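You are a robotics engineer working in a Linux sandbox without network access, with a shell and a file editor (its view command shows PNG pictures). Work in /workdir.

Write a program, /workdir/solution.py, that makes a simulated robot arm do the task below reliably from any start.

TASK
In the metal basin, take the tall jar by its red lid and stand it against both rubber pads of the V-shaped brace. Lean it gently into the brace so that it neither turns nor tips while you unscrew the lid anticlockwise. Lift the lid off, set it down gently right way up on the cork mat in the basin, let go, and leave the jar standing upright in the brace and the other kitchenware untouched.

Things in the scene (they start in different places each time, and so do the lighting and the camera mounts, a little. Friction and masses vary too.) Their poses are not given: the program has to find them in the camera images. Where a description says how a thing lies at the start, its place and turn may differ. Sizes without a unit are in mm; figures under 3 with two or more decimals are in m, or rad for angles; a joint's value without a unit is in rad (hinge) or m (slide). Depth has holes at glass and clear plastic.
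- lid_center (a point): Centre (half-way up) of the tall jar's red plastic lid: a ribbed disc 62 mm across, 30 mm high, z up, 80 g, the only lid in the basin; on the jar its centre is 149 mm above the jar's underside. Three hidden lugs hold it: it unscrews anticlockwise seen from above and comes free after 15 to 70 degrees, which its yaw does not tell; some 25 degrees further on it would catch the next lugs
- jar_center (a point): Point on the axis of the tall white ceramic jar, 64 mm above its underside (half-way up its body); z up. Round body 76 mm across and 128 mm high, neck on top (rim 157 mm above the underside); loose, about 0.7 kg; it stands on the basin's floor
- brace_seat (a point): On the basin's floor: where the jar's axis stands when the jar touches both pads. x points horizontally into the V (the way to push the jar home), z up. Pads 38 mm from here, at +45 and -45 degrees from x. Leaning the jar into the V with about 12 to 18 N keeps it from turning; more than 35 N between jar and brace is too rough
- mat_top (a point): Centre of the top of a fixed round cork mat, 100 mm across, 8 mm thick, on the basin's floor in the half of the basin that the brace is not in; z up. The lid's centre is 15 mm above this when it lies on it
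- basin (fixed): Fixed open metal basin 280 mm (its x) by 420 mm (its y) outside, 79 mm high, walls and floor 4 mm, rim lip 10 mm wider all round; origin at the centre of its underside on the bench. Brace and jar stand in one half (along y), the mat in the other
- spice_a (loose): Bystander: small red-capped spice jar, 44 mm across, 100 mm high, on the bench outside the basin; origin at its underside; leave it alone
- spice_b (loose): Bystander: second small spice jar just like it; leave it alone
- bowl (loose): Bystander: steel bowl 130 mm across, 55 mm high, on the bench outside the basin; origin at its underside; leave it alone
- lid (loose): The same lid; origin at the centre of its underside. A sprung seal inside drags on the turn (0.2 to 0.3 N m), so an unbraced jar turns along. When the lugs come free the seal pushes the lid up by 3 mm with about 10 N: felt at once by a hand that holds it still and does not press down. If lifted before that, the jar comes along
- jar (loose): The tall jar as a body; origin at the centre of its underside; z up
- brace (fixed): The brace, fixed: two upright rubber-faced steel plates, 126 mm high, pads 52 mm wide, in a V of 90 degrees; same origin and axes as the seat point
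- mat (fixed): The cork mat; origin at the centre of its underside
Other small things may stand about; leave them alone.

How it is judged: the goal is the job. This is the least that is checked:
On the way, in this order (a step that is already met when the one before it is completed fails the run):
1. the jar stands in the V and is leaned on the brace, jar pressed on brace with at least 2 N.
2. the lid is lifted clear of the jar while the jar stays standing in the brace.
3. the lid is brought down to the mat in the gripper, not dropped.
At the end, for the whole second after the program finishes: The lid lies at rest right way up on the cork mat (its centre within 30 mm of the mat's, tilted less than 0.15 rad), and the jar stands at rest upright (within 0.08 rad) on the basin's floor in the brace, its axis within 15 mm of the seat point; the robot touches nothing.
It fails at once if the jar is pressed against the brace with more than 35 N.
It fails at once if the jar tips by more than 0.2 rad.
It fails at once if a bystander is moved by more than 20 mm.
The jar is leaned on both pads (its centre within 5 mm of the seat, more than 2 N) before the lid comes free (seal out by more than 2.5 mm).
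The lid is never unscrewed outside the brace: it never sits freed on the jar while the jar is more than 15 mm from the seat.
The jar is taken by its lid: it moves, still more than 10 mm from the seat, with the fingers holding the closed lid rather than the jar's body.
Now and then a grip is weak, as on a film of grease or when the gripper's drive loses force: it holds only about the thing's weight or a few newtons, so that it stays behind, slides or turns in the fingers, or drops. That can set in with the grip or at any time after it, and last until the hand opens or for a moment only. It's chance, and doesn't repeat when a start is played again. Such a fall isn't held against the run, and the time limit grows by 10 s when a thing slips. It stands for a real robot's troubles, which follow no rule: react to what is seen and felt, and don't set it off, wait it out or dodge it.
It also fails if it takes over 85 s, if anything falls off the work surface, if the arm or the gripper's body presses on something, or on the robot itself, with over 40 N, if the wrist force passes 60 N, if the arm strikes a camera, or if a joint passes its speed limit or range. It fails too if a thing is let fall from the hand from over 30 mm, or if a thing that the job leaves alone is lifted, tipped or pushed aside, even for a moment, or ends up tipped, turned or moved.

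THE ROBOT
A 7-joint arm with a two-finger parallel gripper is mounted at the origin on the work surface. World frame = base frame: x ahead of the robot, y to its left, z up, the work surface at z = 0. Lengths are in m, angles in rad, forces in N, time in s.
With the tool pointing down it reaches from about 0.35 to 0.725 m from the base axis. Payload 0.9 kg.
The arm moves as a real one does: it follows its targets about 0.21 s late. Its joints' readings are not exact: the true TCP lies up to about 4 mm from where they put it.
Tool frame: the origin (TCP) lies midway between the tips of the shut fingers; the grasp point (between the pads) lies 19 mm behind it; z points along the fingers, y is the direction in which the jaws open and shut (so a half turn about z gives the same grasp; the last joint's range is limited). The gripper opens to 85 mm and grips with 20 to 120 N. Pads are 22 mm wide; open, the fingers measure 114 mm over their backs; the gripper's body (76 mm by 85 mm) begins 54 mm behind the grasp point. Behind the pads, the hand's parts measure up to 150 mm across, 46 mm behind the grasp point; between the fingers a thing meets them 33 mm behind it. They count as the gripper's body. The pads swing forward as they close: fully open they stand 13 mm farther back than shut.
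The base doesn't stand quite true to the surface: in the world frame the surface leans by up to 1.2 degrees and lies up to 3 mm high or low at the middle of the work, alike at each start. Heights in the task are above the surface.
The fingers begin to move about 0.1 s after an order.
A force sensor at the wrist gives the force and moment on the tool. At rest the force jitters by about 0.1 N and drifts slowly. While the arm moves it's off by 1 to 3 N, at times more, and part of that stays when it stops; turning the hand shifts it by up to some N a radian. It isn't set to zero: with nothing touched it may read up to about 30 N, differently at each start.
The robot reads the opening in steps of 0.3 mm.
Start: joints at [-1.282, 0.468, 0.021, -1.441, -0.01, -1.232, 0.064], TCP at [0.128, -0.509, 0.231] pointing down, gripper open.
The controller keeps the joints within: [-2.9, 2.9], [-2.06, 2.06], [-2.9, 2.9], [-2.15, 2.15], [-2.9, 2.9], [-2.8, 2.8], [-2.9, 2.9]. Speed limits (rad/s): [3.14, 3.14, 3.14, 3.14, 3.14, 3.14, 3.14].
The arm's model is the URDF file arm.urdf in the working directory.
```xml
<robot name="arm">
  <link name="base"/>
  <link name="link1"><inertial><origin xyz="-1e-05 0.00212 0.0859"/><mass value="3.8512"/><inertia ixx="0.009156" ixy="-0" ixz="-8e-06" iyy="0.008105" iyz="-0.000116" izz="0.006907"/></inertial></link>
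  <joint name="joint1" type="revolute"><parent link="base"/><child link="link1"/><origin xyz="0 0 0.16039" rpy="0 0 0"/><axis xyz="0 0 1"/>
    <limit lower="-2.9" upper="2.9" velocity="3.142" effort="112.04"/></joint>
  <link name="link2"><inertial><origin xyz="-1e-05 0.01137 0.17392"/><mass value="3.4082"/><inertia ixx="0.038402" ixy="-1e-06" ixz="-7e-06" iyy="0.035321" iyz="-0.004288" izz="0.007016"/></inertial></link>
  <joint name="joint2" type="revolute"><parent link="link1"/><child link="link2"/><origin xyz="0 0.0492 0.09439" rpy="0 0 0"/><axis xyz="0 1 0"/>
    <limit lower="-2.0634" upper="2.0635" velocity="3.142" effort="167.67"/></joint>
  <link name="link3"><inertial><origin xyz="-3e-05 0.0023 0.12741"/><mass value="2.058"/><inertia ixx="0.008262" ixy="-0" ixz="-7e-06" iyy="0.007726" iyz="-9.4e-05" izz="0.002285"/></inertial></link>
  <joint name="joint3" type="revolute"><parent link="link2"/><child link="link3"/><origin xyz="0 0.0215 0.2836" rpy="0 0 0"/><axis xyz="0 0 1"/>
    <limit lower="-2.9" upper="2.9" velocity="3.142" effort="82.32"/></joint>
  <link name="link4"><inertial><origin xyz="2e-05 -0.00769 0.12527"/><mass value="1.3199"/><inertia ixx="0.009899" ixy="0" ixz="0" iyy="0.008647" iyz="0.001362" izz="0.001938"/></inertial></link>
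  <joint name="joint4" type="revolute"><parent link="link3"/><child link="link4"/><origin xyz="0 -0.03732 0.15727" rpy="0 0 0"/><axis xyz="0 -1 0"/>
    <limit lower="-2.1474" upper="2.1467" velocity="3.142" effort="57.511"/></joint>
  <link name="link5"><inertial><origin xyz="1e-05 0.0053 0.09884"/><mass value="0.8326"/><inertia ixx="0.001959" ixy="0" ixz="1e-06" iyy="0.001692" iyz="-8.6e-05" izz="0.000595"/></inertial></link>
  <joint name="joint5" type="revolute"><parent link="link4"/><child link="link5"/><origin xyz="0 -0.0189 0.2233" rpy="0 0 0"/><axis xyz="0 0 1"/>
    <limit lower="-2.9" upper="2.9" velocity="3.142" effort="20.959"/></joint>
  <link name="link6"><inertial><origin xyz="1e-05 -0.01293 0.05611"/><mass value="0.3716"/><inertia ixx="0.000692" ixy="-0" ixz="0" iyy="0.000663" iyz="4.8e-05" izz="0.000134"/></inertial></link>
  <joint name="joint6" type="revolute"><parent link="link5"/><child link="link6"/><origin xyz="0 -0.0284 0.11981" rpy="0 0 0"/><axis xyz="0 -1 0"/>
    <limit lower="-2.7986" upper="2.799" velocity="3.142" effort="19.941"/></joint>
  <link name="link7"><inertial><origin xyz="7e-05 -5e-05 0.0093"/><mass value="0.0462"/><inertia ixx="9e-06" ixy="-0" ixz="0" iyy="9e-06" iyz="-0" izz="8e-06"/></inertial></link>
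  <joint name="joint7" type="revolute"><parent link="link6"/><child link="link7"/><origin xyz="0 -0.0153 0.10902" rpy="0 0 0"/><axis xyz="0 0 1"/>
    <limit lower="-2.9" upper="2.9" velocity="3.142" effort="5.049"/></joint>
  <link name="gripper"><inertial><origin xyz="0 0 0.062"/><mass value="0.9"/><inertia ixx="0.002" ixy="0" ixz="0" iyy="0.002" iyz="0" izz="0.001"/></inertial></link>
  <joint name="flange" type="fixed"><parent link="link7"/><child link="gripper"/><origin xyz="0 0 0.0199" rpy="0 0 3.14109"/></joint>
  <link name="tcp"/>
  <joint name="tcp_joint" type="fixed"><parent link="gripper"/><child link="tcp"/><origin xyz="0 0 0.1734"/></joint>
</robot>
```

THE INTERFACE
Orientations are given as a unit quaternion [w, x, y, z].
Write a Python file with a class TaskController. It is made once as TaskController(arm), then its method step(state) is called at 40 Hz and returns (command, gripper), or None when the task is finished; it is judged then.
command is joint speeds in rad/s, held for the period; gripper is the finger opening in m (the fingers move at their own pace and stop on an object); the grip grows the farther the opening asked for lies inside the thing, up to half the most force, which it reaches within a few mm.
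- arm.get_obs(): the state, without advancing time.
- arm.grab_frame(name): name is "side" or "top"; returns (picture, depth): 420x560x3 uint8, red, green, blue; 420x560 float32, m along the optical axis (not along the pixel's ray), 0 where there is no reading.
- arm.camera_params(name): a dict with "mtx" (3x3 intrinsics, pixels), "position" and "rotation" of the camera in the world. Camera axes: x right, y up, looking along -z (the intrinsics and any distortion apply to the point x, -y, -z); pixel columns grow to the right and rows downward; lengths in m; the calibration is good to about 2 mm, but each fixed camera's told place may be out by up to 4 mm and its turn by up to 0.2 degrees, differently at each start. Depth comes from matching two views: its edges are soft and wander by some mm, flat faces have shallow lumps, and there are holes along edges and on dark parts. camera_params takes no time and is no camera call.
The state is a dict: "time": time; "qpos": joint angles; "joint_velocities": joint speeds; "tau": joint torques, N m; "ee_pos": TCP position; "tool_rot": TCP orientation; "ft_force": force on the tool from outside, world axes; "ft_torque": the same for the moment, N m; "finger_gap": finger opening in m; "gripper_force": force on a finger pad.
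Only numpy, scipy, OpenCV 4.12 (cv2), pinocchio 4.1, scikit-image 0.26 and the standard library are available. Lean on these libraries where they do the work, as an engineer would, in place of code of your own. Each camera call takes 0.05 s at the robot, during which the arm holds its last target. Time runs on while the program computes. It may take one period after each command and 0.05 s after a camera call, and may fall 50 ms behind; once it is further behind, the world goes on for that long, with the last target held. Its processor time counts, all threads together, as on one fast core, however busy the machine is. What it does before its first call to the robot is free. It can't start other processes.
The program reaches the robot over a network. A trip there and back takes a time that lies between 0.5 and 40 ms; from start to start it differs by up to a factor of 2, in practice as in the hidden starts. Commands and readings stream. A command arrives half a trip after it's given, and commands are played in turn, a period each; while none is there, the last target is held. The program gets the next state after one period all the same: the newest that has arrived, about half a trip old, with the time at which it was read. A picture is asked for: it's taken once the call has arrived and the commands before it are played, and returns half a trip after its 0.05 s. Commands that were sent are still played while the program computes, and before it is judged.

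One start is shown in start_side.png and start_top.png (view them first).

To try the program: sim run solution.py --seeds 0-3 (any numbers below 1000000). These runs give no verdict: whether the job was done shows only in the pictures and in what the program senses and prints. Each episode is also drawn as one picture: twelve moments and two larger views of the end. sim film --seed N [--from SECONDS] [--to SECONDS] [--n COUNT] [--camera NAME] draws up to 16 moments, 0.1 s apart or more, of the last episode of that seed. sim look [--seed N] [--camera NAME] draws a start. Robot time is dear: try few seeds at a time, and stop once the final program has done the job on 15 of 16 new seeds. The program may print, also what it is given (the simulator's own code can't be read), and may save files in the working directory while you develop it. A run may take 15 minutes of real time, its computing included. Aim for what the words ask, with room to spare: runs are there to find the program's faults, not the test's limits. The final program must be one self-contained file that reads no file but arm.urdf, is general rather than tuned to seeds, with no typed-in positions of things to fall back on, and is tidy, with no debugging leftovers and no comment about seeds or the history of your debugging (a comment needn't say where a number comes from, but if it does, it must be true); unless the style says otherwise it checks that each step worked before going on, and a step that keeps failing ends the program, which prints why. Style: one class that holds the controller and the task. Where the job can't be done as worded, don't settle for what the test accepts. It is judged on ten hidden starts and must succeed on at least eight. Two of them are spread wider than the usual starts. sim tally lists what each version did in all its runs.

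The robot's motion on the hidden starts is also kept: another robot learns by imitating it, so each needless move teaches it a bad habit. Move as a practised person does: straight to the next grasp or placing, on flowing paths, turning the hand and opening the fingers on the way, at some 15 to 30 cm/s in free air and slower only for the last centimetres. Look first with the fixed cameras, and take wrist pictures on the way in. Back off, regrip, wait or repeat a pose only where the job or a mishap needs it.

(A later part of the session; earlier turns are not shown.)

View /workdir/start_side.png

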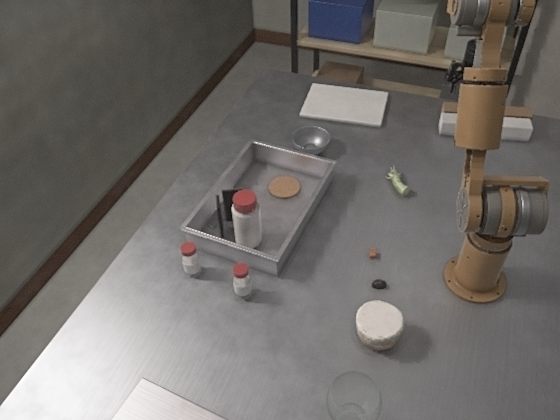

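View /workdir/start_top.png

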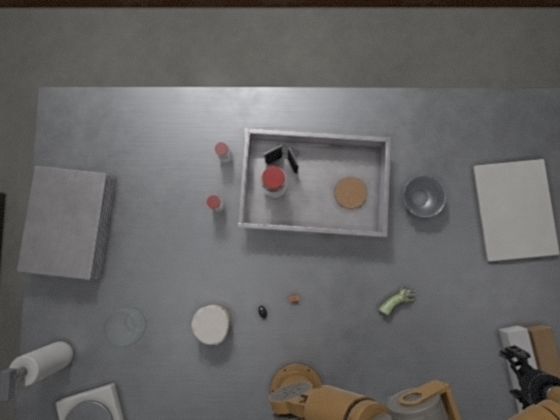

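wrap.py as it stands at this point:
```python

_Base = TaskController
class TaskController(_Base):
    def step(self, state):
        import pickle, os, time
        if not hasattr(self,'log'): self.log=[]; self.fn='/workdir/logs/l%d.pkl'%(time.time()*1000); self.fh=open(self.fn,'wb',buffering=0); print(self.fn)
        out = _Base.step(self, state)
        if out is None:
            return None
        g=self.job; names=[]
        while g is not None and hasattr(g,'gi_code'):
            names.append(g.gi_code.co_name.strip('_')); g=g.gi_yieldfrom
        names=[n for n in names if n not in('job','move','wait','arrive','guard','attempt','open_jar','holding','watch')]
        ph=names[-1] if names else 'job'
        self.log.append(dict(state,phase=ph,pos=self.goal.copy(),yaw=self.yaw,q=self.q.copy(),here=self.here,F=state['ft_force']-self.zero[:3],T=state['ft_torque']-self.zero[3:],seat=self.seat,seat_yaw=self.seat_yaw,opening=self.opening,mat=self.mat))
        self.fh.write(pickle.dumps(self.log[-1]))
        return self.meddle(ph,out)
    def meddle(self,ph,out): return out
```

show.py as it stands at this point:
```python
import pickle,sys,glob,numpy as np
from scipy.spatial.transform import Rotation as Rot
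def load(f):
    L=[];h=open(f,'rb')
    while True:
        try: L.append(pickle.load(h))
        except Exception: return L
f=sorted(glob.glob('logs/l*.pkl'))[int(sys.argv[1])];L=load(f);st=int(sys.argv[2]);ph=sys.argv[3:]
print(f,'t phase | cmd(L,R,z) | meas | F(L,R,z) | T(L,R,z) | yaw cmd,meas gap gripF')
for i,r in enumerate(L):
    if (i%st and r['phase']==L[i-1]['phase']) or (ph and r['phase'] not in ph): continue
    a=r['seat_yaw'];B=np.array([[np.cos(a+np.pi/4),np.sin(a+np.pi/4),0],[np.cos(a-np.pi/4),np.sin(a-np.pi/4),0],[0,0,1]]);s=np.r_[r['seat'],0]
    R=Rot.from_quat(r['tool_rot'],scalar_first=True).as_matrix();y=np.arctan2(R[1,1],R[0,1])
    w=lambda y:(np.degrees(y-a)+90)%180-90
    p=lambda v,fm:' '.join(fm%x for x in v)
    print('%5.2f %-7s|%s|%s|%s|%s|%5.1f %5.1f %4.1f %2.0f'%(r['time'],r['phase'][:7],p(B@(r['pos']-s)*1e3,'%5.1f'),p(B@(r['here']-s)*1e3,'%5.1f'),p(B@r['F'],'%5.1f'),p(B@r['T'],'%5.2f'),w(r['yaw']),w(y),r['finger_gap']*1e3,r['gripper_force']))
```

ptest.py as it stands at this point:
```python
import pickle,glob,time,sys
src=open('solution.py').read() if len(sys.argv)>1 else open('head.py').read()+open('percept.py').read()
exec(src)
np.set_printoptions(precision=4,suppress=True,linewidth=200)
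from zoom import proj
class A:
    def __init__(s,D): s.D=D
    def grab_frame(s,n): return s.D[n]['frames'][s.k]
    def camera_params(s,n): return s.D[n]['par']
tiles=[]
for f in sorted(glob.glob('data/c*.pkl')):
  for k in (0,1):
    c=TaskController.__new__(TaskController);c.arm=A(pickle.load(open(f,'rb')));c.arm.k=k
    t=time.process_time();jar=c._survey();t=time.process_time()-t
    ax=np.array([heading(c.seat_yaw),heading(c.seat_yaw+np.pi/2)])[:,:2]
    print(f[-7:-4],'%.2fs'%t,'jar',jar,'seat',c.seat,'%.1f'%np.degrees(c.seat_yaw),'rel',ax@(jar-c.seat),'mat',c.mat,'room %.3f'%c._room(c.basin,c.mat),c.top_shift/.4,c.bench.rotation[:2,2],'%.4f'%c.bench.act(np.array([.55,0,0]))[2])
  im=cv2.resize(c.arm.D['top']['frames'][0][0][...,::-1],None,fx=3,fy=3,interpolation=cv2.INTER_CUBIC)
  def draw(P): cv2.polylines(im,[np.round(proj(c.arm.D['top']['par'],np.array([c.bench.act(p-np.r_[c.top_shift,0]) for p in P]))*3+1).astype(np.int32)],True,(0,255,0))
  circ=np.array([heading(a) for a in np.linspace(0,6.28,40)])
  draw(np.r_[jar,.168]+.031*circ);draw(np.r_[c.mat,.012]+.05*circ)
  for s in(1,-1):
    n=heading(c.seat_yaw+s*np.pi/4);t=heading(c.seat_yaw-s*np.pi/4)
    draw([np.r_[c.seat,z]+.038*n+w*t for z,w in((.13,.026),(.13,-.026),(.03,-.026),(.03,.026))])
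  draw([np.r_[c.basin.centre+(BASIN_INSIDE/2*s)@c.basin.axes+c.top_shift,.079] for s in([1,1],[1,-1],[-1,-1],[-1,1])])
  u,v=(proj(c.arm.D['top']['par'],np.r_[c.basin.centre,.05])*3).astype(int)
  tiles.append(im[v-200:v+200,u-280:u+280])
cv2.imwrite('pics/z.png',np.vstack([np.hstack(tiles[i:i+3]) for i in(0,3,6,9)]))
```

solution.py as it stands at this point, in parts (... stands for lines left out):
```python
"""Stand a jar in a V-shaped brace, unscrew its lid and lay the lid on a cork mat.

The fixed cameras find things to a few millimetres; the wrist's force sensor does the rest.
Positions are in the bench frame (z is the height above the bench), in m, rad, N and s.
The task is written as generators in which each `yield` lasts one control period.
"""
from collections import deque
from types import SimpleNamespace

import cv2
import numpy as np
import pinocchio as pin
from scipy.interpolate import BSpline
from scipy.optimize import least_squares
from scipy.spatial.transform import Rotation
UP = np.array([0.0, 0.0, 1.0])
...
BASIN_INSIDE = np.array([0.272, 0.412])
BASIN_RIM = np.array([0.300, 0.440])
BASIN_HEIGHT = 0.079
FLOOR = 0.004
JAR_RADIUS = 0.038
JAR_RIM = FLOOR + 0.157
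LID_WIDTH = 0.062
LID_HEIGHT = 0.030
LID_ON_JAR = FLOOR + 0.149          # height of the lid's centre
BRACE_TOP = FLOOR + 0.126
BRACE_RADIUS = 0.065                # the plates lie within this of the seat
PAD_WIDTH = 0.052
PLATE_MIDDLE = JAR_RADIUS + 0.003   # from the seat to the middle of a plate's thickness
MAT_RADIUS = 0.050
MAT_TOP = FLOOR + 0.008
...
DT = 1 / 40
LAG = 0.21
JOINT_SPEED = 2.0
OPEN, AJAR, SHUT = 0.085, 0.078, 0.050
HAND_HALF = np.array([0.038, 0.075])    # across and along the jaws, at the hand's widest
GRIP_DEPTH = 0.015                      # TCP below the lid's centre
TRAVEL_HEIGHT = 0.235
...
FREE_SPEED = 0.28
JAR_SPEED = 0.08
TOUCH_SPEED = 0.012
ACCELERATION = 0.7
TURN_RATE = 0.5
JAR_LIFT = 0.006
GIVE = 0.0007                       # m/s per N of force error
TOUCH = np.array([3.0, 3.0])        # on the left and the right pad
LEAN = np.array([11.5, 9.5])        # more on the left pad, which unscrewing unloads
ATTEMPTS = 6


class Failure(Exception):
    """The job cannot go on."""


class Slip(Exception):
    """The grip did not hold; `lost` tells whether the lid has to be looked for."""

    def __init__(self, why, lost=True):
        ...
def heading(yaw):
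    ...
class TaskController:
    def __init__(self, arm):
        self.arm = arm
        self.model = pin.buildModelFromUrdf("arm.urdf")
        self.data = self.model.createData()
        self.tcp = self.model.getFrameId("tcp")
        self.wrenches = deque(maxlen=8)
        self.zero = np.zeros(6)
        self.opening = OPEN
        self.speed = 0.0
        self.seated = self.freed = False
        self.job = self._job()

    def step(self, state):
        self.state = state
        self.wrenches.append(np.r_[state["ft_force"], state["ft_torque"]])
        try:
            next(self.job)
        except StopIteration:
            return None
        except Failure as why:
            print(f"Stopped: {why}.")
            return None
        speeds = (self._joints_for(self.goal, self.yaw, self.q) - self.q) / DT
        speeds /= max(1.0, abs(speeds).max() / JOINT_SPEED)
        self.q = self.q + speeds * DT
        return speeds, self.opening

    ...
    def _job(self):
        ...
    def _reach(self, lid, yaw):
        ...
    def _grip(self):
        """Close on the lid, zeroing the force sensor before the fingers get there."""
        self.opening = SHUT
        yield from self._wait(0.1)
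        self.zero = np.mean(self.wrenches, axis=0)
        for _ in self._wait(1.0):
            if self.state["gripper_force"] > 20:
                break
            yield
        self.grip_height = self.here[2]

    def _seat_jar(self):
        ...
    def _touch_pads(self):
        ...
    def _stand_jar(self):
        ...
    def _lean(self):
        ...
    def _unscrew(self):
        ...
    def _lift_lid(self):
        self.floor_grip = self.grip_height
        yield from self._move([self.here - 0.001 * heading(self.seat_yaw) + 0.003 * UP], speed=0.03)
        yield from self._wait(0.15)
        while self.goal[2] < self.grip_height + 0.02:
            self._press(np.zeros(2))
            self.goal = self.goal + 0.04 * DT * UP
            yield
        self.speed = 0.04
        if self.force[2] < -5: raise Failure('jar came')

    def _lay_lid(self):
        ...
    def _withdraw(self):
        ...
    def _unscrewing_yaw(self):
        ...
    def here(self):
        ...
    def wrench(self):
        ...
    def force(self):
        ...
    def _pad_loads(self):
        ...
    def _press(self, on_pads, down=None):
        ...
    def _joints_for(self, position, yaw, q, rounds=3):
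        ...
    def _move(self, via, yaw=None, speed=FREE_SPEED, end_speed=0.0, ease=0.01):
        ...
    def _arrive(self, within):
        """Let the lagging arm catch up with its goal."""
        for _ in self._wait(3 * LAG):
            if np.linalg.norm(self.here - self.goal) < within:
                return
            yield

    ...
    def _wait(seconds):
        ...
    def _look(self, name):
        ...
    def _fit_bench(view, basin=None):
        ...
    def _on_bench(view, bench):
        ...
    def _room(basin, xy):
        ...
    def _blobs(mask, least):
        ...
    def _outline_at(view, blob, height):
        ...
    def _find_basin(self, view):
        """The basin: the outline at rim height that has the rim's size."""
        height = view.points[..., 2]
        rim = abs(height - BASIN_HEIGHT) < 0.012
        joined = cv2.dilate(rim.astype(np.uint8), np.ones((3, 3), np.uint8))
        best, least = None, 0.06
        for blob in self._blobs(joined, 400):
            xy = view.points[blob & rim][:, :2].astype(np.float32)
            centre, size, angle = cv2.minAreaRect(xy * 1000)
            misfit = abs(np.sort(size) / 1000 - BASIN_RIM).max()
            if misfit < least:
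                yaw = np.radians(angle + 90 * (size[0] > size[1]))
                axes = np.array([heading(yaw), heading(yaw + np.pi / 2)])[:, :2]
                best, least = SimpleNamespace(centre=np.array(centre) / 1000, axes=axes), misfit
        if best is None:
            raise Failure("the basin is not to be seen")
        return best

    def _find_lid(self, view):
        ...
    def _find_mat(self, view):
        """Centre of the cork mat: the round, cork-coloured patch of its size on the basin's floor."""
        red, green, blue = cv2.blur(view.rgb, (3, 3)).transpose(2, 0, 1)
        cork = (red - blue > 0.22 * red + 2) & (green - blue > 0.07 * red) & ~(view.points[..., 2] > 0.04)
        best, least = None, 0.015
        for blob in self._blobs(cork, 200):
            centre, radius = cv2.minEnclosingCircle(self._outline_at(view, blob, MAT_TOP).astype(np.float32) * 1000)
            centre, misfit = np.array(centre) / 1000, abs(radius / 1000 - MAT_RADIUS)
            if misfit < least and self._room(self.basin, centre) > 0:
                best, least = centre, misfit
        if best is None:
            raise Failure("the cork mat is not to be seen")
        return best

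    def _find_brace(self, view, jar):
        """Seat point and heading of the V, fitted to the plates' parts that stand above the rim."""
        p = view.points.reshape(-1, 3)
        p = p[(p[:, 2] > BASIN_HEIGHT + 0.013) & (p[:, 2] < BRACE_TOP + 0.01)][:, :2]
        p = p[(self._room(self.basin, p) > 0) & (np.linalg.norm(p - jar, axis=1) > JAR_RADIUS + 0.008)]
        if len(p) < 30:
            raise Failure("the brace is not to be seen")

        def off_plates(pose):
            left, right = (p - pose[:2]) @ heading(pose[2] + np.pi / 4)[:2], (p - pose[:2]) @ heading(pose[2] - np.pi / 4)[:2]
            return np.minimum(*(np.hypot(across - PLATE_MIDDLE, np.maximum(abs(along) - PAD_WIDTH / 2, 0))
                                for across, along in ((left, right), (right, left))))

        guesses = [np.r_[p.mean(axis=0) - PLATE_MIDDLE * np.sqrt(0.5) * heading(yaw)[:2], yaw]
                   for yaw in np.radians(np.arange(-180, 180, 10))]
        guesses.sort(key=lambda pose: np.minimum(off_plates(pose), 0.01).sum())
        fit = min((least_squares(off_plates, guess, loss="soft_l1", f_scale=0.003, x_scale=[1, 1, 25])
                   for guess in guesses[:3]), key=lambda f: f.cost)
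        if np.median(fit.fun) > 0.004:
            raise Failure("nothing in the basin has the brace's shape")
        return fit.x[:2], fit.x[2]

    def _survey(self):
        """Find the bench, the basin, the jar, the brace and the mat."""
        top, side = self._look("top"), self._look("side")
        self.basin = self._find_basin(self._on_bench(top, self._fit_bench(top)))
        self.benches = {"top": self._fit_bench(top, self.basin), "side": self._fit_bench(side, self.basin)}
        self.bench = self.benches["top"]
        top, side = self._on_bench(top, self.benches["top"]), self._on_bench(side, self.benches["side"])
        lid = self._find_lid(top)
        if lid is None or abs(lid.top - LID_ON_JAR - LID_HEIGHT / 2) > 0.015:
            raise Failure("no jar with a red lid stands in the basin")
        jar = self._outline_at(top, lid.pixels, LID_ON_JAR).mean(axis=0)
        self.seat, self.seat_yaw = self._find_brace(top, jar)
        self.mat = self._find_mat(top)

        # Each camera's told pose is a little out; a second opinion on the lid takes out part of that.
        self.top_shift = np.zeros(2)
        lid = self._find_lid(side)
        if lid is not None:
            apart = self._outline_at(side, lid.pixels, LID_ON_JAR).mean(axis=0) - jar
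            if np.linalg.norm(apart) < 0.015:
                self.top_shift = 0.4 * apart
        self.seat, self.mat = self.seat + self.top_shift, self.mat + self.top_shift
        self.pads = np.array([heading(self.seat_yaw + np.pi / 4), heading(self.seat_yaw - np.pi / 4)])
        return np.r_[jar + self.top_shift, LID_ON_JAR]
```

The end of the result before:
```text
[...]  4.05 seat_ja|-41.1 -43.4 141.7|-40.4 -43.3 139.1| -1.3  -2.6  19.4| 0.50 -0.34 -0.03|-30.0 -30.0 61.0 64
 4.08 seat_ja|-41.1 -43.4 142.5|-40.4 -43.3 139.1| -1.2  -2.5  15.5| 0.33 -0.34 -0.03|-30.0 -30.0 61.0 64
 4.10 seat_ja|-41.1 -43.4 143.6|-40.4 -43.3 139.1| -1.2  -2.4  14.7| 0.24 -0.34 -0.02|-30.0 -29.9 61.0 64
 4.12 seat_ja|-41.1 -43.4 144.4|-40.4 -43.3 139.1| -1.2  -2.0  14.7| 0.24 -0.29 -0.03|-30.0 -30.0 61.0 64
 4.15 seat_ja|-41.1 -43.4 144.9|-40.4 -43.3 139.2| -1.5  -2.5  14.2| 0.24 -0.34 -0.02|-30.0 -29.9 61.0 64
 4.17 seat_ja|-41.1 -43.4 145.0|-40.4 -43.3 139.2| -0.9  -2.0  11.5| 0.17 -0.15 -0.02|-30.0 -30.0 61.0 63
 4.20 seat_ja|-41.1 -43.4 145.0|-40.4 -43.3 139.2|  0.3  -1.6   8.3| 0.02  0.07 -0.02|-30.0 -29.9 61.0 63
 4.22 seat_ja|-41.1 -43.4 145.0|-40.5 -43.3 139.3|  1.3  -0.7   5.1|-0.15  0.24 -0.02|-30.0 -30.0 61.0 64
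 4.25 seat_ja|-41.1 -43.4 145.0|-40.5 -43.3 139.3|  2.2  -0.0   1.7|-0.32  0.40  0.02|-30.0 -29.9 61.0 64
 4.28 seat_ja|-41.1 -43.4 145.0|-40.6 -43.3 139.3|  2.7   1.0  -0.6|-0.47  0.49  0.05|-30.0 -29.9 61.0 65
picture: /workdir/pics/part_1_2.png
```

```bash
cd /workdir; cat > solution.py <<'E'
"""Stand a jar in a V-shaped brace, unscrew its lid and lay the lid on a cork mat.

The fixed cameras find things to a few millimetres; the wrist's force sensor does the rest.
Positions are in the bench frame (z is the height above the bench); units are m, rad, N and s.
The task is written as generators in which each `yield` lasts one control period.
"""
from collections import deque
from types import SimpleNamespace

import cv2
import numpy as np
import pinocchio as pin
from scipy.interpolate import BSpline
from scipy.optimize import least_squares
from scipy.spatial.transform import Rotation

UP = np.array([0.0, 0.0, 1.0])

# The things
BASIN_INSIDE = np.array([0.272, 0.412])
BASIN_RIM = np.array([0.300, 0.440])
BASIN_HEIGHT = 0.079
FLOOR = 0.004
JAR_RADIUS = 0.038
JAR_RIM = FLOOR + 0.157
BRACE_TOP = FLOOR + 0.126
PAD_WIDTH = 0.052
PLATE_MIDDLE = JAR_RADIUS + 0.003       # from the seat to the middle of a plate's thickness
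MAT_RADIUS = 0.050
MAT_TOP = FLOOR + 0.008
LID_RADIUS = 0.031
LID_HEIGHT = 0.030
LID_ON_JAR = FLOOR + 0.149              # heights of the lid's centre
LID_ON_MAT = MAT_TOP + LID_HEIGHT / 2
LID_ON_FLOOR = FLOOR + LID_HEIGHT / 2

# The robot
DT = 1 / 40
LAG = 0.21
JOINT_SPEED = 2.0
WRIST_RANGE = 2.7
OPEN, AJAR, SHUT = 0.085, 0.078, 0.050
HAND_HALF = np.array([0.038, 0.075])    # across and along the jaws, at the hand's widest
FINGER_HALF = 0.020                     # across the jaws
SENSOR_TO_JAR = 0.245                   # from the force sensor down to the held jar's middle

# The motion
GRIP_DEPTH = 0.014                      # TCP below the lid's centre
TRAVEL_HEIGHT = 0.235
JAR_LIFT = 0.006
FREE_SPEED = 0.28
JAR_SPEED = 0.08
LID_LIFT_SPEED = 0.04
TOUCH_SPEED = 0.012
ACCELERATION = 0.7
SWING_RATE = 0.9
TURN_RATE = 0.5
MOST_TURN = np.radians(95)
GIVE = 0.001                            # m/s per N of force error
TOUCH = np.array([2.5, 2.5])            # pushes on the left and the right pad
LEAN = np.array([11.5, 9.5])            # more on the left pad, which unscrewing unloads
PULL = 2.0                              # upwards on the lid while it is turned
ATTEMPTS = 6


class Failure(Exception):
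    """The job cannot go on."""


class Mishap(Exception):
    """A step did not work and needs a new grip. `lid` is where the lid is, if that is known."""

    def __init__(self, why, lid=None):
        super().__init__(why)
        self.lid = lid


def heading(yaw):
    return np.array([np.cos(yaw), np.sin(yaw), 0.0])


class TaskController:
    def __init__(self, arm):
        self.arm = arm
        self.model = pin.buildModelFromUrdf("arm.urdf")
        self.data = self.model.createData()
        self.tcp = self.model.getFrameId("tcp")
        self.readings = deque(maxlen=12)
        self.grips = deque(maxlen=12)
        self.zero = np.zeros(6)
        self.opening = OPEN
        self.speed = 0.0
        self.offset = 0.0       # of the held lid's axis from the TCP, across the jaws
        self.seated = False     # the jar stands against both pads
        self.freed = False      # the lid's lugs were felt to come free
        self.job = self._job()

    def step(self, state):
        self.state = state
        self.readings.append(np.r_[state["ft_force"], state["ft_torque"]])
        self.grips.append(state["gripper_force"])
        try:
            next(self.job)
        except StopIteration:
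            print("Done: the lid lies on the mat and the jar stands in the brace.")
            return None
        except Failure as why:
            print(f"Stopped: {why}.")
            return None
        tcp = self.goal - self.offset * heading(self.yaw + np.pi / 2)
        speeds = (self._joints_for(tcp, self.yaw) - self.q) / DT
        speeds /= max(1.0, abs(speeds).max() / JOINT_SPEED)
        self.q = self.q + speeds * DT
        return speeds, self.opening

    # ---------------------------------------------------------------- the task

    def _job(self):
        lid = self._survey()
        self.q, self.goal, self.yaw = np.array(self.state["qpos"]), self.here, self.jaws
        for _ in range(ATTEMPTS):
            try:
                on_jar = lid[2] > BRACE_TOP
                yield from self._reach(lid, self._unscrewing_yaw(lid) if on_jar else self._roomy_yaw(lid))
                yield from self._grip(lid)
                if on_jar:
                    yield from self._holding(self._open_jar())
                yield from self._holding(self._lay_lid())
                yield from self._let_go()
                yield from self._rise(BRACE_TOP)
                yield from self._check_result()
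                return
            except Mishap as mishap:
                print(f"At {self.state['time']:.1f} s: {mishap}.")
                yield from self._let_go()
                lid = mishap.lid
                if lid is None:
                    lid = yield from self._look_for_lid()
        raise Failure(f"{ATTEMPTS} grips in a row went wrong")

    def _reach(self, lid, yaw):
        """Sweep over everything and come down around the lid, unless the fingers are around it already."""
        via = [lid - GRIP_DEPTH * UP]
        if np.linalg.norm(self.goal - via[0]) > 0.025:
            above = np.r_[lid[:2], TRAVEL_HEIGHT]
            back = np.r_[self.goal[:2] - lid[:2], 0]
            bend = above + back * 0.2 / max(np.linalg.norm(back), 0.4)
            via = [bend, above, np.r_[lid[:2], LID_ON_JAR + LID_HEIGHT / 2], *via]
        self.opening = OPEN
        yield from self._move(via, yaw, ease=0.15)
        yield from self._arrive(0.003)

    def _grip(self, lid):
        """Close on the lid, zeroing the force sensor before the fingers get there."""
        self.opening = SHUT
        yield from self._wait(0.125)
        self.zero = np.mean(list(self.readings)[-6:], axis=0)
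        yield from self._until(self._wait(0.6), lambda: self.grips[-1] > 40)
        self.grip_height, self.grip_yaw, self.lid_height = self.here[2], self.yaw, lid[2]
        if abs(self.state["finger_gap"] - 2 * LID_RADIUS) > 0.005:
            raise Mishap("the fingers did not close on the lid")

    def _holding(self, task):
        """Run the task for as long as the lid stays between the fingers."""
        if (yield from self._until(task, lambda: self.state["finger_gap"] < SHUT + 0.004 or max(self.grips) < 0.3)):
            raise Mishap("the lid slipped out of the fingers")

    def _open_jar(self):
        if not self.seated:
            yield from self._carry_jar()
            yield from self._touch_pads()
            yield from self._stand_jar()
        for _ in range(3):
            if not self.freed:
                yield from self._lean()
                yield from self._unscrew()
            if (yield from self._lift_lid()):
                return
            print(f"At {self.state['time']:.1f} s: the jar comes along, so the lid needs more turning.")
            self.freed = False
            yield from self._stand_jar()
        raise Mishap("the lid does not come off", self._lid_in_brace())

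    def _carry_jar(self):
        """Carry the jar just clear of the floor to the mouth of the V, weighing it on the way."""
        start = np.r_[self.here[:2], self.lid_height]
        self.goal = np.r_[self.goal[:2], self.grip_height + JAR_LIFT]
        if not (yield from self._until(self._wait(0.8), lambda: self.force[2] < -4.5)):
            raise Mishap("the jar stayed behind", start)
        into = heading(self.seat_yaw)
        mouth = np.r_[self.seat, self.goal[2]] - 0.005 * into
        lined_up = mouth - into * max((mouth - self.goal) @ into, 0) / 2
        loads = []
        for _ in self._move([lined_up, mouth], speed=JAR_SPEED, end_speed=TOUCH_SPEED):
            loads.append(self.readings[-1] - self.zero)
            if len(loads) > 4 and np.mean(loads[-4:], axis=0)[2] > -2.5:
                raise Mishap("the jar slid down in the fingers")
            yield
        self._weigh(np.median(loads, axis=0))

    def _weigh(self, load):
        """The hanging jar's moment tells how far beside the TCP its axis lies."""
        self.weight = -load[2]
        lever = np.cross(load[3:], UP) / self.weight + SENSOR_TO_JAR * self.bench.rotation[:, 2]
        self._steer_by(np.clip(lever @ heading(self.yaw + np.pi / 2), -0.011, 0.011))

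    def _touch_pads(self):
        """Creep towards each pad until it is felt."""
        touched = np.zeros(2, bool)
        for _ in self._wait(3.0):
            loads = self._pad_loads()
            fresh = (loads > 1.8) & ~touched
            touched |= fresh
            self.goal = self.goal - (0.8 * LAG * TOUCH_SPEED * fresh) @ self.pads
            if touched.all():
                self.speed = 0.0
                return
            self.goal = self.goal + DT * np.where(touched, GIVE * (TOUCH - loads), TOUCH_SPEED) @ self.pads
            yield
        raise Mishap("the jar was not felt to touch both pads")

    def _stand_jar(self):
        """Let the jar down along the pads until the floor bears it."""
        for _ in self._wait(3.0):
            if self.force[2] > 4 or self.force[2] > -3 and self.here[2] < self.grip_height + 0.002:
                return
            self._press(TOUCH)
            self.goal[2] -= DT * (0.03 if self.goal[2] > self.grip_height - 0.0015 else 0.005)
            yield
        raise Mishap("the floor was not felt under the jar")

    def _lean(self):
        """Build up the lean until both pads bear, without pressing down."""
        start = self.here
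        for _ in self._wait(3.0):
            self._check_grip()
            if np.linalg.norm((self.here - start)[:2]) > 0.008:
                break
            if abs(LEAN + self.pads @ self.force).max() < 2 and self._pad_loads().min() > 4 and self.force[2] < 3:
                if not self.seated:
                    self.seat, self.seated = self.here[:2], True
                return
            self._press(LEAN, PULL / 2)
            yield
        self.seated = False
        raise Mishap("the jar does not lean firmly on both pads")

    def _unscrew(self):
        """Turn the lid about its own axis, leaning on, until the seal pushes it up."""
        start, lowest = self.jaws, self.here[2]
        pushes, drags = deque(maxlen=12), deque(maxlen=20)
        while True:
            self._check_grip()
            pushes.append(self.force[2])
            lowest = min(lowest, self.here[2])
            popped = pushes[-1] - min(pushes) > 5 and np.ptp(self.grips) < 10
            if popped or self.here[2] - lowest > 0.002:
                break
            if self.jaws - start > 0.05:
                drags.append(-self.twist)
            if len(drags) == drags.maxlen and np.mean(drags) < 0.06:
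                raise Mishap("the lid turns in the fingers", self._lid_in_brace())
            if self.yaw - self.grip_yaw > MOST_TURN:
                raise Mishap("a full stroke did not free the lid", self._lid_in_brace())
            excess = np.linalg.norm(self.force[:2]) - np.linalg.norm(LEAN)
            self.yaw += DT * TURN_RATE * np.interp(excess, [2, 5], [1, 0.2])
            self._press(LEAN, PULL)
            yield
        # Turn on to the middle of the gap between the lugs, and let the lid rise.
        self.freed = True
        last = self.jaws + np.radians(12)
        for _ in self._wait(0.3):
            self.yaw = min(self.yaw + DT * TURN_RATE, last)
            self._press(LEAN, PULL)
            yield

    def _lift_lid(self):
        """Stop leaning and draw the lid straight up the neck. False if the jar comes along."""
        slack = np.r_[self.here[:2], self.goal[2]] + 0.0001 * np.r_[self.force[:2], 0]
        yield from self._move([slack + 0.002 * UP], speed=0.025, end_speed=0.01)
        heavy = 0
        while self.here[2] < self.grip_height + 0.012:
            heavy = heavy + 1 if self.force[2] < -0.75 * self.weight else 0
            if heavy > 5:
                self.goal[2], self.speed = self.here[2], 0.0
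                return False
            self._press(np.zeros(2))
            self.goal[2] = min(self.goal[2] + DT * LID_LIFT_SPEED, self.grip_height + 0.04)
            yield
        self.speed = LID_LIFT_SPEED
        return True

    def _lay_lid(self):
        """Carry the lid over to the mat and lower it until the mat bears it."""
        start, rest = self.goal, np.r_[self.mat, self.grip_height - self.lid_height + LID_ON_MAT]
        route = np.linspace(start[:2], self.mat, 20)
        passes_jar = np.linalg.norm(route - self.seat, axis=1).min() < 0.12
        top = max(JAR_RIM * passes_jar, start[2], rest[2] + 0.01) + 0.035
        via = [np.r_[start[:2], top - 0.02], np.r_[start[:2], top], np.r_[route[10], top],
               np.r_[self.mat, top - 0.01], rest + 0.025 * UP, rest + 0.002 * UP]
        carry = self._move(via, self._roomy_yaw(rest), end_speed=TOUCH_SPEED, ease=0.4)
        yield from self._until(carry, lambda: self.speed_down and self.here[2] < rest[2] + 0.035)
        level = np.median(self.readings, axis=0)[2] - self.zero[2]
        if (yield from self._until(carry, lambda: self.force[2] - level > 5)):
            self.goal = self.here - 0.001 * UP
        borne = 0
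        while borne < 2:
            borne = borne + 1 if self.force[2] - level > 2.5 else 0
            if self.goal[2] < rest[2] - 0.015:
                raise Mishap("the mat was not felt under the lid")
            self.goal[2] -= DT * TOUCH_SPEED
            yield

    def _let_go(self):
        """Stop, take the load off and open the fingers."""
        self.goal, self.yaw, self.speed = self.here, self.jaws, 0.0
        self._steer_by(0.0)
        self.opening = AJAR if self.goal[2] < BASIN_HEIGHT else OPEN
        yield from self._until(self._wait(1.0), lambda: self.state["finger_gap"] > 2 * LID_RADIUS + 0.003)

    def _rise(self, height):
        yield from self._move([np.r_[self.goal[:2], height]])
        yield from self._arrive(0.01)

    def _check_result(self):
        """See that the lid lies on the mat and the jar stands in the brace."""
        view = self._view("side")
        lid = self._find_lid(view)
        if lid is None or not lid.whole:
            view, lid = yield from self._look_from_above()
        if np.linalg.norm(lid.centre[:2] - self.mat) > 0.025 or abs(lid.centre[2] - LID_ON_MAT) > 0.012:
            raise Mishap("the lid does not lie on the mat")
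        p = view.points[abs(view.points[..., 2] - JAR_RIM + 0.01) < 0.015]
        if np.sum(np.linalg.norm(p[:, :2] - self.seat, axis=1) < JAR_RADIUS) < 30:
            raise Failure("the lid is on the mat, but the jar is not seen standing in the brace")

    def _look_for_lid(self):
        """Get the hand out of the way and find the lid again, on the jar or wherever it fell."""
        yield from self._rise(TRAVEL_HEIGHT)
        lid = self._find_lid(self._view("side"))
        if lid is None or not lid.whole or lid.centre[2] < BRACE_TOP:
            _, lid = yield from self._look_from_above()
        if lid.centre[2] > BRACE_TOP:
            self.seated &= bool(np.linalg.norm(lid.centre[:2] - self.seat) < 0.010)
        elif not self.freed:
            raise Failure("the jar has fallen over")
        elif lid.hollow or lid.centre[2] > LID_ON_MAT + 0.012:
            raise Failure("the lid fell and does not lie right way up")
        return lid.centre

    def _look_from_above(self):
        """Swing the arm off the basin, and look with the top camera."""
        middle = np.arctan2(self.basin.centre[1], self.basin.centre[0])
        bearing = np.arctan2(self.goal[1], self.goal[0])
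        aside = middle + np.copysign(0.65, bearing - middle)
        over = np.r_[self.goal[:2], TRAVEL_HEIGHT]
        yield from self._move([over, 0.48 * heading(aside) + TRAVEL_HEIGHT * UP], self.yaw + aside - bearing)
        yield from self._arrive(0.01)
        view = self._view("top")
        lid = self._find_lid(view)
        if lid is None:
            raise Failure("the lid is not to be seen in the basin")
        return view, lid

    def _lid_in_brace(self):
        return np.r_[self.seat, self.lid_height] if self.seated else None

    def _unscrewing_yaw(self, lid):
        """Jaws that swing through the leaning direction as the lid turns, within the wrist's range."""
        low, high = self._yaw_range(lid)
        yaws = self.seat_yaw - np.radians(30) + np.pi * np.arange(-3, 4)
        usable = np.clip(yaws, low, high - MOST_TURN)
        return usable[np.argmin(4 * abs(usable - yaws) + abs(usable - self.yaw))]

    def _roomy_yaw(self, spot):
        """The least turn that keeps a hand down at the spot clear of the walls, the brace and the jar."""
        low, high = self._yaw_range(spot)
        yaws = self.yaw + np.radians(np.arange(-180, 181, 5))
        yaws = yaws[(yaws > low) & (yaws < high)]
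        along = np.linspace(-PAD_WIDTH / 2, PAD_WIDTH / 2, 5)[:, None]
        tall = np.vstack([PLATE_MIDDLE * self.pads[0] + along * self.pads[1],
                          PLATE_MIDDLE * self.pads[1] + along * self.pads[0],
                          [JAR_RADIUS * heading(a) for a in np.radians(np.arange(0, 360, 20))]])[:, :2] + self.seat
        corners = np.array([[1, 1], [1, -1], [-1, 1], [-1, -1]]) * [FINGER_HALF, HAND_HALF[1]]
        rooms = []
        for yaw in yaws:
            axes = np.array([heading(yaw + np.pi / 2), heading(yaw)])[:, :2]
            from_tall = (abs((tall - spot[:2]) @ axes.T) - HAND_HALF).max(axis=1).min()
            rooms.append(min(from_tall, self._room(self.basin, spot[:2] + corners @ axes).min()))
        if max(rooms) < -0.005:
            raise Failure("there is no room for the hand around the lid")
        return yaws[np.argmax(np.minimum(rooms, 0.015) - 0.002 * abs(yaws - self.yaw))]

    # ---------------------------------------------------------------- feeling

    @property
    def jaws(self):
        """The measured heading of the jaws, counted on from the commanded one."""
        x, y, _ = Rotation.from_quat(self.state["tool_rot"], scalar_first=True).apply([0, 1, 0])
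        return self.yaw + (np.arctan2(y, x) - self.yaw + np.pi) % (2 * np.pi) - np.pi

    @property
    def here(self):
        """The measured place of the point that is steered: on the held lid's axis, level with the TCP."""
        return self.bench.actInv(np.asarray(self.state["ee_pos"])) + self.offset * heading(self.jaws + np.pi / 2)

    @property
    def wrench(self):
        return np.mean(list(self.readings)[-3:], axis=0) - self.zero

    @property
    def force(self):
        return self.wrench[:3]

    @property
    def twist(self):
        """The moment on the hand about the lid's axis."""
        return self.wrench[5] + self.offset * self.force @ heading(self.jaws)

    def _pad_loads(self):
        """Pushes on the left and the right pad. Friction on one pad feels like a push on the other,
        but it also twists the jar, and by that twist it is taken out."""
        friction = self.twist / JAR_RADIUS
        return -self.pads @ self.force + [friction, -friction]

    def _check_grip(self):
        if max(list(self.grips)[-8:]) < 40:
            raise Mishap("the grip went slack", self._lid_in_brace())

    # ---------------------------------------------------------------- moving

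    def _steer_by(self, offset):
        """Steer another point beside the TCP, without moving the hand."""
        self.goal = self.goal + (offset - self.offset) * heading(self.yaw + np.pi / 2)
        self.offset = offset

    def _press(self, on_pads, pull=None):
        """One period of force control towards the given pushes on the pads and, if given, an upward pull."""
        error = (on_pads + self.pads @ self.force) @ self.pads
        if pull is not None:
            error[2] = self.force[2] + pull
        self.goal = self.goal + GIVE * DT * np.clip(error, -12, 12)

    def _joints_for(self, position, yaw, rounds=3):
        """Inverse kinematics for a hand square to the bench with its jaws along yaw; joint 3 stays put."""
        pose = self.bench * pin.SE3(np.column_stack([heading(yaw + np.pi / 2), heading(yaw), -UP]), position)
        q = self.q
        for _ in range(rounds):
            jacobian = pin.computeFrameJacobian(self.model, self.data, q, self.tcp, pin.LOCAL)
            jacobian[:, 2] = 0
            pin.framesForwardKinematics(self.model, self.data, q)
            error = pin.log6(self.data.oMf[self.tcp].actInv(pose)).vector
            change = jacobian.T @ np.linalg.solve(jacobian @ jacobian.T + 1e-4 * np.eye(6), error)
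            q = np.clip(q + change / max(1.0, abs(change).max() / 0.3),
                        self.model.lowerPositionLimit + 0.05, self.model.upperPositionLimit - 0.05)
        return q

    def _yaw_range(self, spot):
        """The headings of the jaws that the last joint allows at the spot."""
        swing = np.arctan2(spot[1], spot[0]) - np.arctan2(self.goal[1], self.goal[0])
        middle = self.yaw + self.q[6] + swing
        return middle - WRIST_RANGE, middle + WRIST_RANGE

    def _move(self, via, yaw=None, speed=FREE_SPEED, end_speed=0.0, ease=0.01):
        """Follow a spline with `via` as control points, turning the hand to `yaw` on the way.
        Near the end the speed is held to the distance left over `ease`."""
        points = np.array([self.goal, *via])
        degree = min(2, len(via))
        knots = np.r_[np.zeros(degree), np.linspace(0, 1, len(points) - degree + 1), np.ones(degree)]
        path = BSpline(knots, points, degree)(np.linspace(0, 1, 200))
        steps = np.diff(path, axis=0)
        lengths = np.linalg.norm(steps, axis=1) + 1e-9
        along = np.r_[0, np.cumsum(lengths)]
        bends = np.linalg.norm(np.diff(steps / lengths[:, None], axis=0), axis=1) / lengths[1:]
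        limits = np.minimum(speed, np.r_[self.speed, np.sqrt(1.5 * ACCELERATION / (bends + 1e-9)), end_speed])
        limits = np.minimum(limits, (end_speed or 0.02) + (along[-1] - along) / ease)
        speeds = np.sqrt((limits ** 2 + 2 * ACCELERATION * abs(along[:, None] - along)).min(axis=1))
        times = np.r_[0, np.cumsum(2 * lengths / (speeds[1:] + speeds[:-1]))]
        first_yaw, turn = self.yaw, 0.0 if yaw is None else yaw - self.yaw
        duration = max(times[-1], abs(turn) / SWING_RATE)
        for share in np.linspace(0, 1, int(duration / DT) + 2)[1:]:
            self.goal = np.array([np.interp(share * times[-1], times, axis) for axis in path.T])
            turned = min(1.0, share / 0.8)
            self.yaw = first_yaw + turn * turned ** 2 * (3 - 2 * turned)
            yield
        self.speed = end_speed

    def _arrive(self, within):
        """Let the lagging arm catch up with its goal."""
        yield from self._until(self._wait(3 * LAG), lambda: np.linalg.norm(self.here - self.goal) < within)

    @staticmethod
    def _until(motion, happened):
        """Run the motion until it ends or the event happens; True in the second case."""
        for _ in motion:
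            if happened():
                return True
            yield
        return False

    @staticmethod
    def _wait(seconds):
        for _ in range(round(seconds / DT)):
            yield

    # ---------------------------------------------------------------- seeing

    def _survey(self):
        """Find the bench, the basin, the brace and the mat, and return the lid's centre."""
        shots = {name: self._shoot(name) for name in ("top", "side")}
        self.basin = self._find_basin(self._on_bench(shots["top"], self._fit_bench(shots["top"])))
        self.benches = {name: self._fit_bench(shot, self.basin) for name, shot in shots.items()}
        self.bench = self.benches["top"].copy()

        # Each camera's told pose is a little out; shift both views to agree on the lid.
        top, side = (self._find_lid(self._on_bench(shots[name], self.benches[name])) for name in shots)
        if top is None or top.centre[2] != LID_ON_JAR:
            raise Failure("no jar with a red lid stands in the basin")
        lid = top.centre
        if side is not None and side.whole and np.linalg.norm(side.centre - lid) < 0.02:
            lid = 0.6 * top.centre + 0.4 * side.centre
            for name, seen in (("top", top), ("side", side)):
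                self.benches[name] = self.benches[name] * pin.SE3(np.eye(3), seen.centre - lid)

        view = self._on_bench(shots["top"], self.benches["top"])
        self.basin = self._find_basin(view)
        self.mat = self._find_mat(view)
        self.seat, self.seat_yaw = self._find_brace(view, lid[:2])
        self.pads = np.array([heading(self.seat_yaw + np.pi / 4), heading(self.seat_yaw - np.pi / 4)])
        return lid

    def _view(self, name):
        return self._on_bench(self._shoot(name), self.benches[name])

    def _shoot(self, name):
        """One picture, with every pixel's ray and point in the world (NaN where depth has a hole)."""
        rgb, depth = self.arm.grab_frame(name)
        camera = self.arm.camera_params(name)
        k, eye = np.asarray(camera["mtx"]), np.asarray(camera["position"])
        turn = Rotation.from_quat(camera["rotation"], scalar_first=True).as_matrix()
        v, u = np.indices(depth.shape)
        rays = np.dstack([(u - k[0, 2]) / k[0, 0], (k[1, 2] - v) / k[1, 1], -np.ones(u.shape)]) @ turn.T
        points = eye + rays * np.where(depth > 0, depth, np.nan)[..., None]
        return SimpleNamespace(rgb=rgb.astype(np.float32), focal=k[0, 0], eye=eye, rays=rays, points=points)

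    @staticmethod
    def _on_bench(shot, bench):
        """The same picture in bench coordinates."""
        turn, shift = bench.rotation, bench.translation
        return SimpleNamespace(rgb=shot.rgb, focal=shot.focal, eye=(shot.eye - shift) @ turn,
                               rays=shot.rays @ turn, points=(shot.points - shift) @ turn)

    def _fit_bench(self, shot, basin=None):
        """The bench's pose in one picture: z is its normal, and x lies nearly along the world's."""
        p = shot.points[::3, ::3].reshape(-1, 3)
        p = p[(abs(p[:, 2]) < 0.03) & (p[:, 0] > 0.15) & (np.hypot(p[:, 0], p[:, 1]) < 0.9)]
        if basin is not None:
            p = p[self._room(basin, p[:, :2]) < -0.03]
        rows = np.c_[p[:, :2], np.ones(len(p))]
        keep = np.ones(len(p), bool)
        for band in (0.012, 0.006, 0.004, 0.004, 0.004):
            plane = np.linalg.lstsq(rows[keep], p[keep, 2], rcond=None)[0]
            keep = abs(rows @ plane - p[:, 2]) < band
        return pin.SE3(pin.exp3(np.array([plane[1], -plane[0], 0.0])), plane[2] * UP)

    def _find_basin(self, view):
        """The basin: the outline at rim height that has the rim's size."""
        rim = abs(view.points[..., 2] - BASIN_HEIGHT) < 0.012
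        best, least = None, 0.06
        for blob in self._blobs(cv2.dilate(rim.astype(np.uint8), np.ones((3, 3), np.uint8)), 400):
            centre, size, angle = cv2.minAreaRect(1000 * view.points[blob & rim][:, :2].astype(np.float32))
            misfit = abs(np.sort(size) / 1000 - BASIN_RIM).max()
            if misfit < least:
                yaw = np.radians(angle + 90 * (size[0] > size[1]))
                axes = np.array([heading(yaw), heading(yaw + np.pi / 2)])[:, :2]
                best, least = SimpleNamespace(centre=np.array(centre) / 1000, axes=axes), misfit
        if best is None:
            raise Failure("the basin is not to be seen")
        return best

    def _find_lid(self, view):
        """The largest red patch in the basin, or None: its centre, whether the whole of a level
        lid shows, and whether its hollow side is up."""
        red, green, blue = view.rgb.transpose(2, 0, 1)
        redness = (red - green - np.maximum(green - blue, 0)) / (red + 10)
        solid = np.isfinite(view.points[..., 2])
        found = [blob for blob in self._blobs(redness > 0.24, 60) if np.sum(blob & solid) > 30
                 and self._room(self.basin, np.median(view.points[blob & solid][:, :2], axis=0)) > 0]
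        if not found:
            return None
        blob = max(found, key=np.sum)
        height = np.percentile(view.points[blob & solid][:, 2], 80) - LID_HEIGHT / 2
        level = min((LID_ON_JAR, LID_ON_MAT, LID_ON_FLOOR), key=lambda z: abs(z - height))
        height = level if abs(level - height) < 0.008 else height
        centre = np.r_[self._on_level(view, blob, height).mean(axis=0), height]

        drop = view.eye[2] - height
        area = np.sum((drop / view.rays[blob][:, 2]) ** 2 / -view.rays[blob][:, 2]) / view.focal ** 2
        slant = np.linalg.norm(centre[:2] - view.eye[:2]) / drop
        share = area / (np.pi * LID_RADIUS ** 2 + 2 * LID_RADIUS * LID_HEIGHT * slant)
        p = view.points[blob & solid]
        middle = p[np.argsort(np.linalg.norm(p[:, :2] - centre[:2], axis=1))[:30], 2]
        return SimpleNamespace(centre=centre, whole=0.88 < share < 1.25, hollow=np.median(middle) < height, share=share)

    def _find_mat(self, view):
        """The mat's centre: the round, cork-coloured patch of its size on the basin's floor."""
        red, green, blue = cv2.blur(view.rgb, (3, 3)).transpose(2, 0, 1)
        cork = (red - blue > 0.22 * red + 2) & (green - blue > 0.07 * red) & ~(view.points[..., 2] > 0.04)
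        best, least = None, 0.015
        for blob in self._blobs(cork, 200):
            centre, radius = cv2.minEnclosingCircle(1000 * self._on_level(view, blob, MAT_TOP).astype(np.float32))
            centre, misfit = np.array(centre) / 1000, abs(radius / 1000 - MAT_RADIUS)
            if misfit < least and self._room(self.basin, centre) > 0:
                best, least = centre, misfit
        if best is None:
            raise Failure("the cork mat is not to be seen")
        return best

    def _find_brace(self, view, jar):
        """The seat and the heading of the V, fitted to the parts of the plates above the rim."""
        p = view.points.reshape(-1, 3)
        p = p[(p[:, 2] > BASIN_HEIGHT + 0.013) & (p[:, 2] < BRACE_TOP + 0.01), :2]
        p = p[(self._room(self.basin, p) > 0) & (np.linalg.norm(p - jar, axis=1) > JAR_RADIUS + 0.008)]
        if len(p) < 30:
            raise Failure("the brace is not to be seen")

        def off_plates(pose):
            normals = np.array([heading(pose[2] + np.pi / 4), heading(pose[2] - np.pi / 4)])[:, :2]
            across = (p - pose[:2]) @ normals.T
            beyond = np.maximum(abs(across[:, ::-1]) - PAD_WIDTH / 2, 0)
            return np.hypot(across - PLATE_MIDDLE, beyond).min(axis=1)

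        guesses = [np.r_[p.mean(axis=0) - PLATE_MIDDLE * np.sqrt(0.5) * heading(yaw)[:2], yaw]
                   for yaw in np.radians(np.arange(-180, 180, 10))]
        guesses.sort(key=lambda pose: np.minimum(off_plates(pose), 0.01).sum())
        fit = min((least_squares(off_plates, guess, loss="soft_l1", f_scale=0.003, x_scale=[1, 1, 25])
                   for guess in guesses[:3]), key=lambda result: result.cost)
        if np.median(fit.fun) > 0.004:
            raise Failure("nothing in the basin has the brace's shape")
        return fit.x[:2], fit.x[2]

    @staticmethod
    def _room(basin, xy):
        """Distance of points from the basin's nearest wall; negative outside it."""
        return (BASIN_INSIDE / 2 - abs((xy - basin.centre) @ basin.axes.T)).min(axis=-1)

    @staticmethod
    def _blobs(mask, least):
        count, labels, stats, _ = cv2.connectedComponentsWithStats(mask.astype(np.uint8))
        return [labels == i for i in range(1, count) if stats[i, cv2.CC_STAT_AREA] >= least]

    @staticmethod
    def _on_level(view, blob, height):
        """Where the rays of the blob's pixels meet the level plane at the given height."""
        rays = view.rays[blob]
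        return view.eye[:2] + rays[:, :2] * ((height - view.eye[2]) / rays[:, 2:])
E
python - <<'E'
s=open('solution.py').read()
s=s.replace("lambda: self.speed_down and self.here[2] < rest[2] + 0.035)","lambda: np.linalg.norm(self.here - rest) < 0.035 and self.goal[2] < self.here[2])")
s=s.replace("        self.speed = 0.0\n        self.offset","        self.speed = 0.0\n        self.yaw = 0.0\n        self.offset")
open('solution.py','w').write(s)
s=open('wrap.py').read()
s=s.replace("g=g.gi_yieldfrom","g=g.gi_yieldfrom or (g.gi_frame.f_locals.get('motion') if g.gi_frame else None)").replace("'guard',","'until',")
s=s.replace("            return None","            return None").replace("mat=self.mat))","mat=self.mat,offset=self.offset,twist=self.twist,loads=self._pad_loads(),seat0=self.__dict__.setdefault('seat0',self.seat.copy())))")
open('wrap.py','w').write(s)
s=open('show.py').read()
s=s.replace("r['seat'],0","r['seat0'],0").replace("%4.1f %2.0f'%","%4.1f %2.0f|%5.2f'%").replace("r['gripper_force']))","r['gripper_force'],r['twist']))")
s+="print('offset',sorted({round(r['offset']*1e3,1) for r in L}))\n"
open('show.py','w').write(s)
E
cat > ptest.py <<'E'
import pickle,glob,time,sys
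exec(open('solution.py').read())
np.set_printoptions(precision=4,suppress=True,linewidth=200)
class A:
    def __init__(s,D): s.D=D
    def grab_frame(s,n): return s.D[n]['frames'][s.k]
    def camera_params(s,n): return s.D[n]['par']
for f in sorted(glob.glob('data/c*.pkl')):
    a=A(pickle.load(open(f,'rb')));a.k=0;c=TaskController(a)
    c.step(a.D['states'][0])
    t,s=(c._find_lid(c._view(n)) for n in('top','side'))
    print(f[-7:-4],t.centre,s.centre,'%.2f %.2f'%(t.share,s.share),t.hollow,c.seat,'%.0f'%np.degrees(c.seat_yaw),c.mat,'%.0f'%np.degrees(c._unscrewing_yaw(t.centre)-c.seat_yaw),np.degrees(c._yaw_range(t.centre)-c.seat_yaw).round())
E
python ptest.py; cat solution.py wrap.py > dev.py
```

```text
c00 [ 0.5663 -0.1533  0.153 ] [ 0.5663 -0.1533  0.153 ] 0.98 1.01 False [ 0.6155 -0.1305] 2 [0.6875 0.0799] -210 [-259.   51.]
c01 [0.606  0.0742 0.153 ] [0.606  0.0742 0.153 ] 1.00 1.07 False [0.6565 0.0377] -21 [ 0.6055 -0.165 ] -210 [-214.   96.]
c02 [ 0.5836 -0.008   0.153 ] [ 0.5836 -0.008   0.153 ] 0.98 1.01 False [ 0.6481 -0.0144] 4 [0.6437 0.209 ] -210 [-246.   63.]
c03 [0.6117 0.0074 0.153 ] [0.6117 0.0074 0.153 ] 1.02 1.01 False [ 0.6686 -0.0121] -13 [ 0.66   -0.2303] -210 [-228.   82.]
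c04 [ 0.5728 -0.0685  0.153 ] [ 0.5728 -0.0685  0.153 ] 0.96 1.05 False [ 0.6237 -0.0999] -30 [0.6955 0.1106] -210 [-219.   91.]
c05 [0.5472 0.1212 0.153 ] [0.5472 0.1212 0.153 ] 0.99 1.08 False [0.5927 0.0767] -25 [ 0.5401 -0.1199] -204 [-204.  105.]
c06 [ 0.5935 -0.1229  0.153 ] [ 0.5935 -0.1229  0.153 ] 0.96 1.05 False [ 0.663  -0.1537] -9 [0.7124 0.0713] -210 [-244.   65.]
c07 [0.4699 0.2094 0.153 ] [0.4699 0.2094 0.153 ] 1.02 0.96 False [0.5372 0.2201] 11 [ 0.5003 -0.0032] -210 [-229.   81.]
c08 [0.4849 0.0747 0.153 ] [0.4805 0.0696 0.153 ] 0.99 0.87 False [0.5552 0.0837] -1 [ 0.5099 -0.1317] -210 [-231.   78.]
c09 [ 0.5753 -0.2365  0.153 ] [ 0.5753 -0.2365  0.153 ] 0.96 0.93 False [ 0.6482 -0.2129] 24 [0.6881 0.0176] -210 [-288.   22.]
c10 [ 0.5402 -0.2035  0.153 ] [ 0.5402 -0.2035  0.153 ] 0.92 0.95 False [ 0.5991 -0.2011] 10 [ 0.6563 -0.0136] -210 [-272.   37.]
c11 [0.6293 0.1118 0.153 ] [0.6293 0.1118 0.153 ] 0.97 0.92 False [0.6816 0.094 ] -23 [ 0.6418 -0.126 ] -208 [-208.  101.]
```

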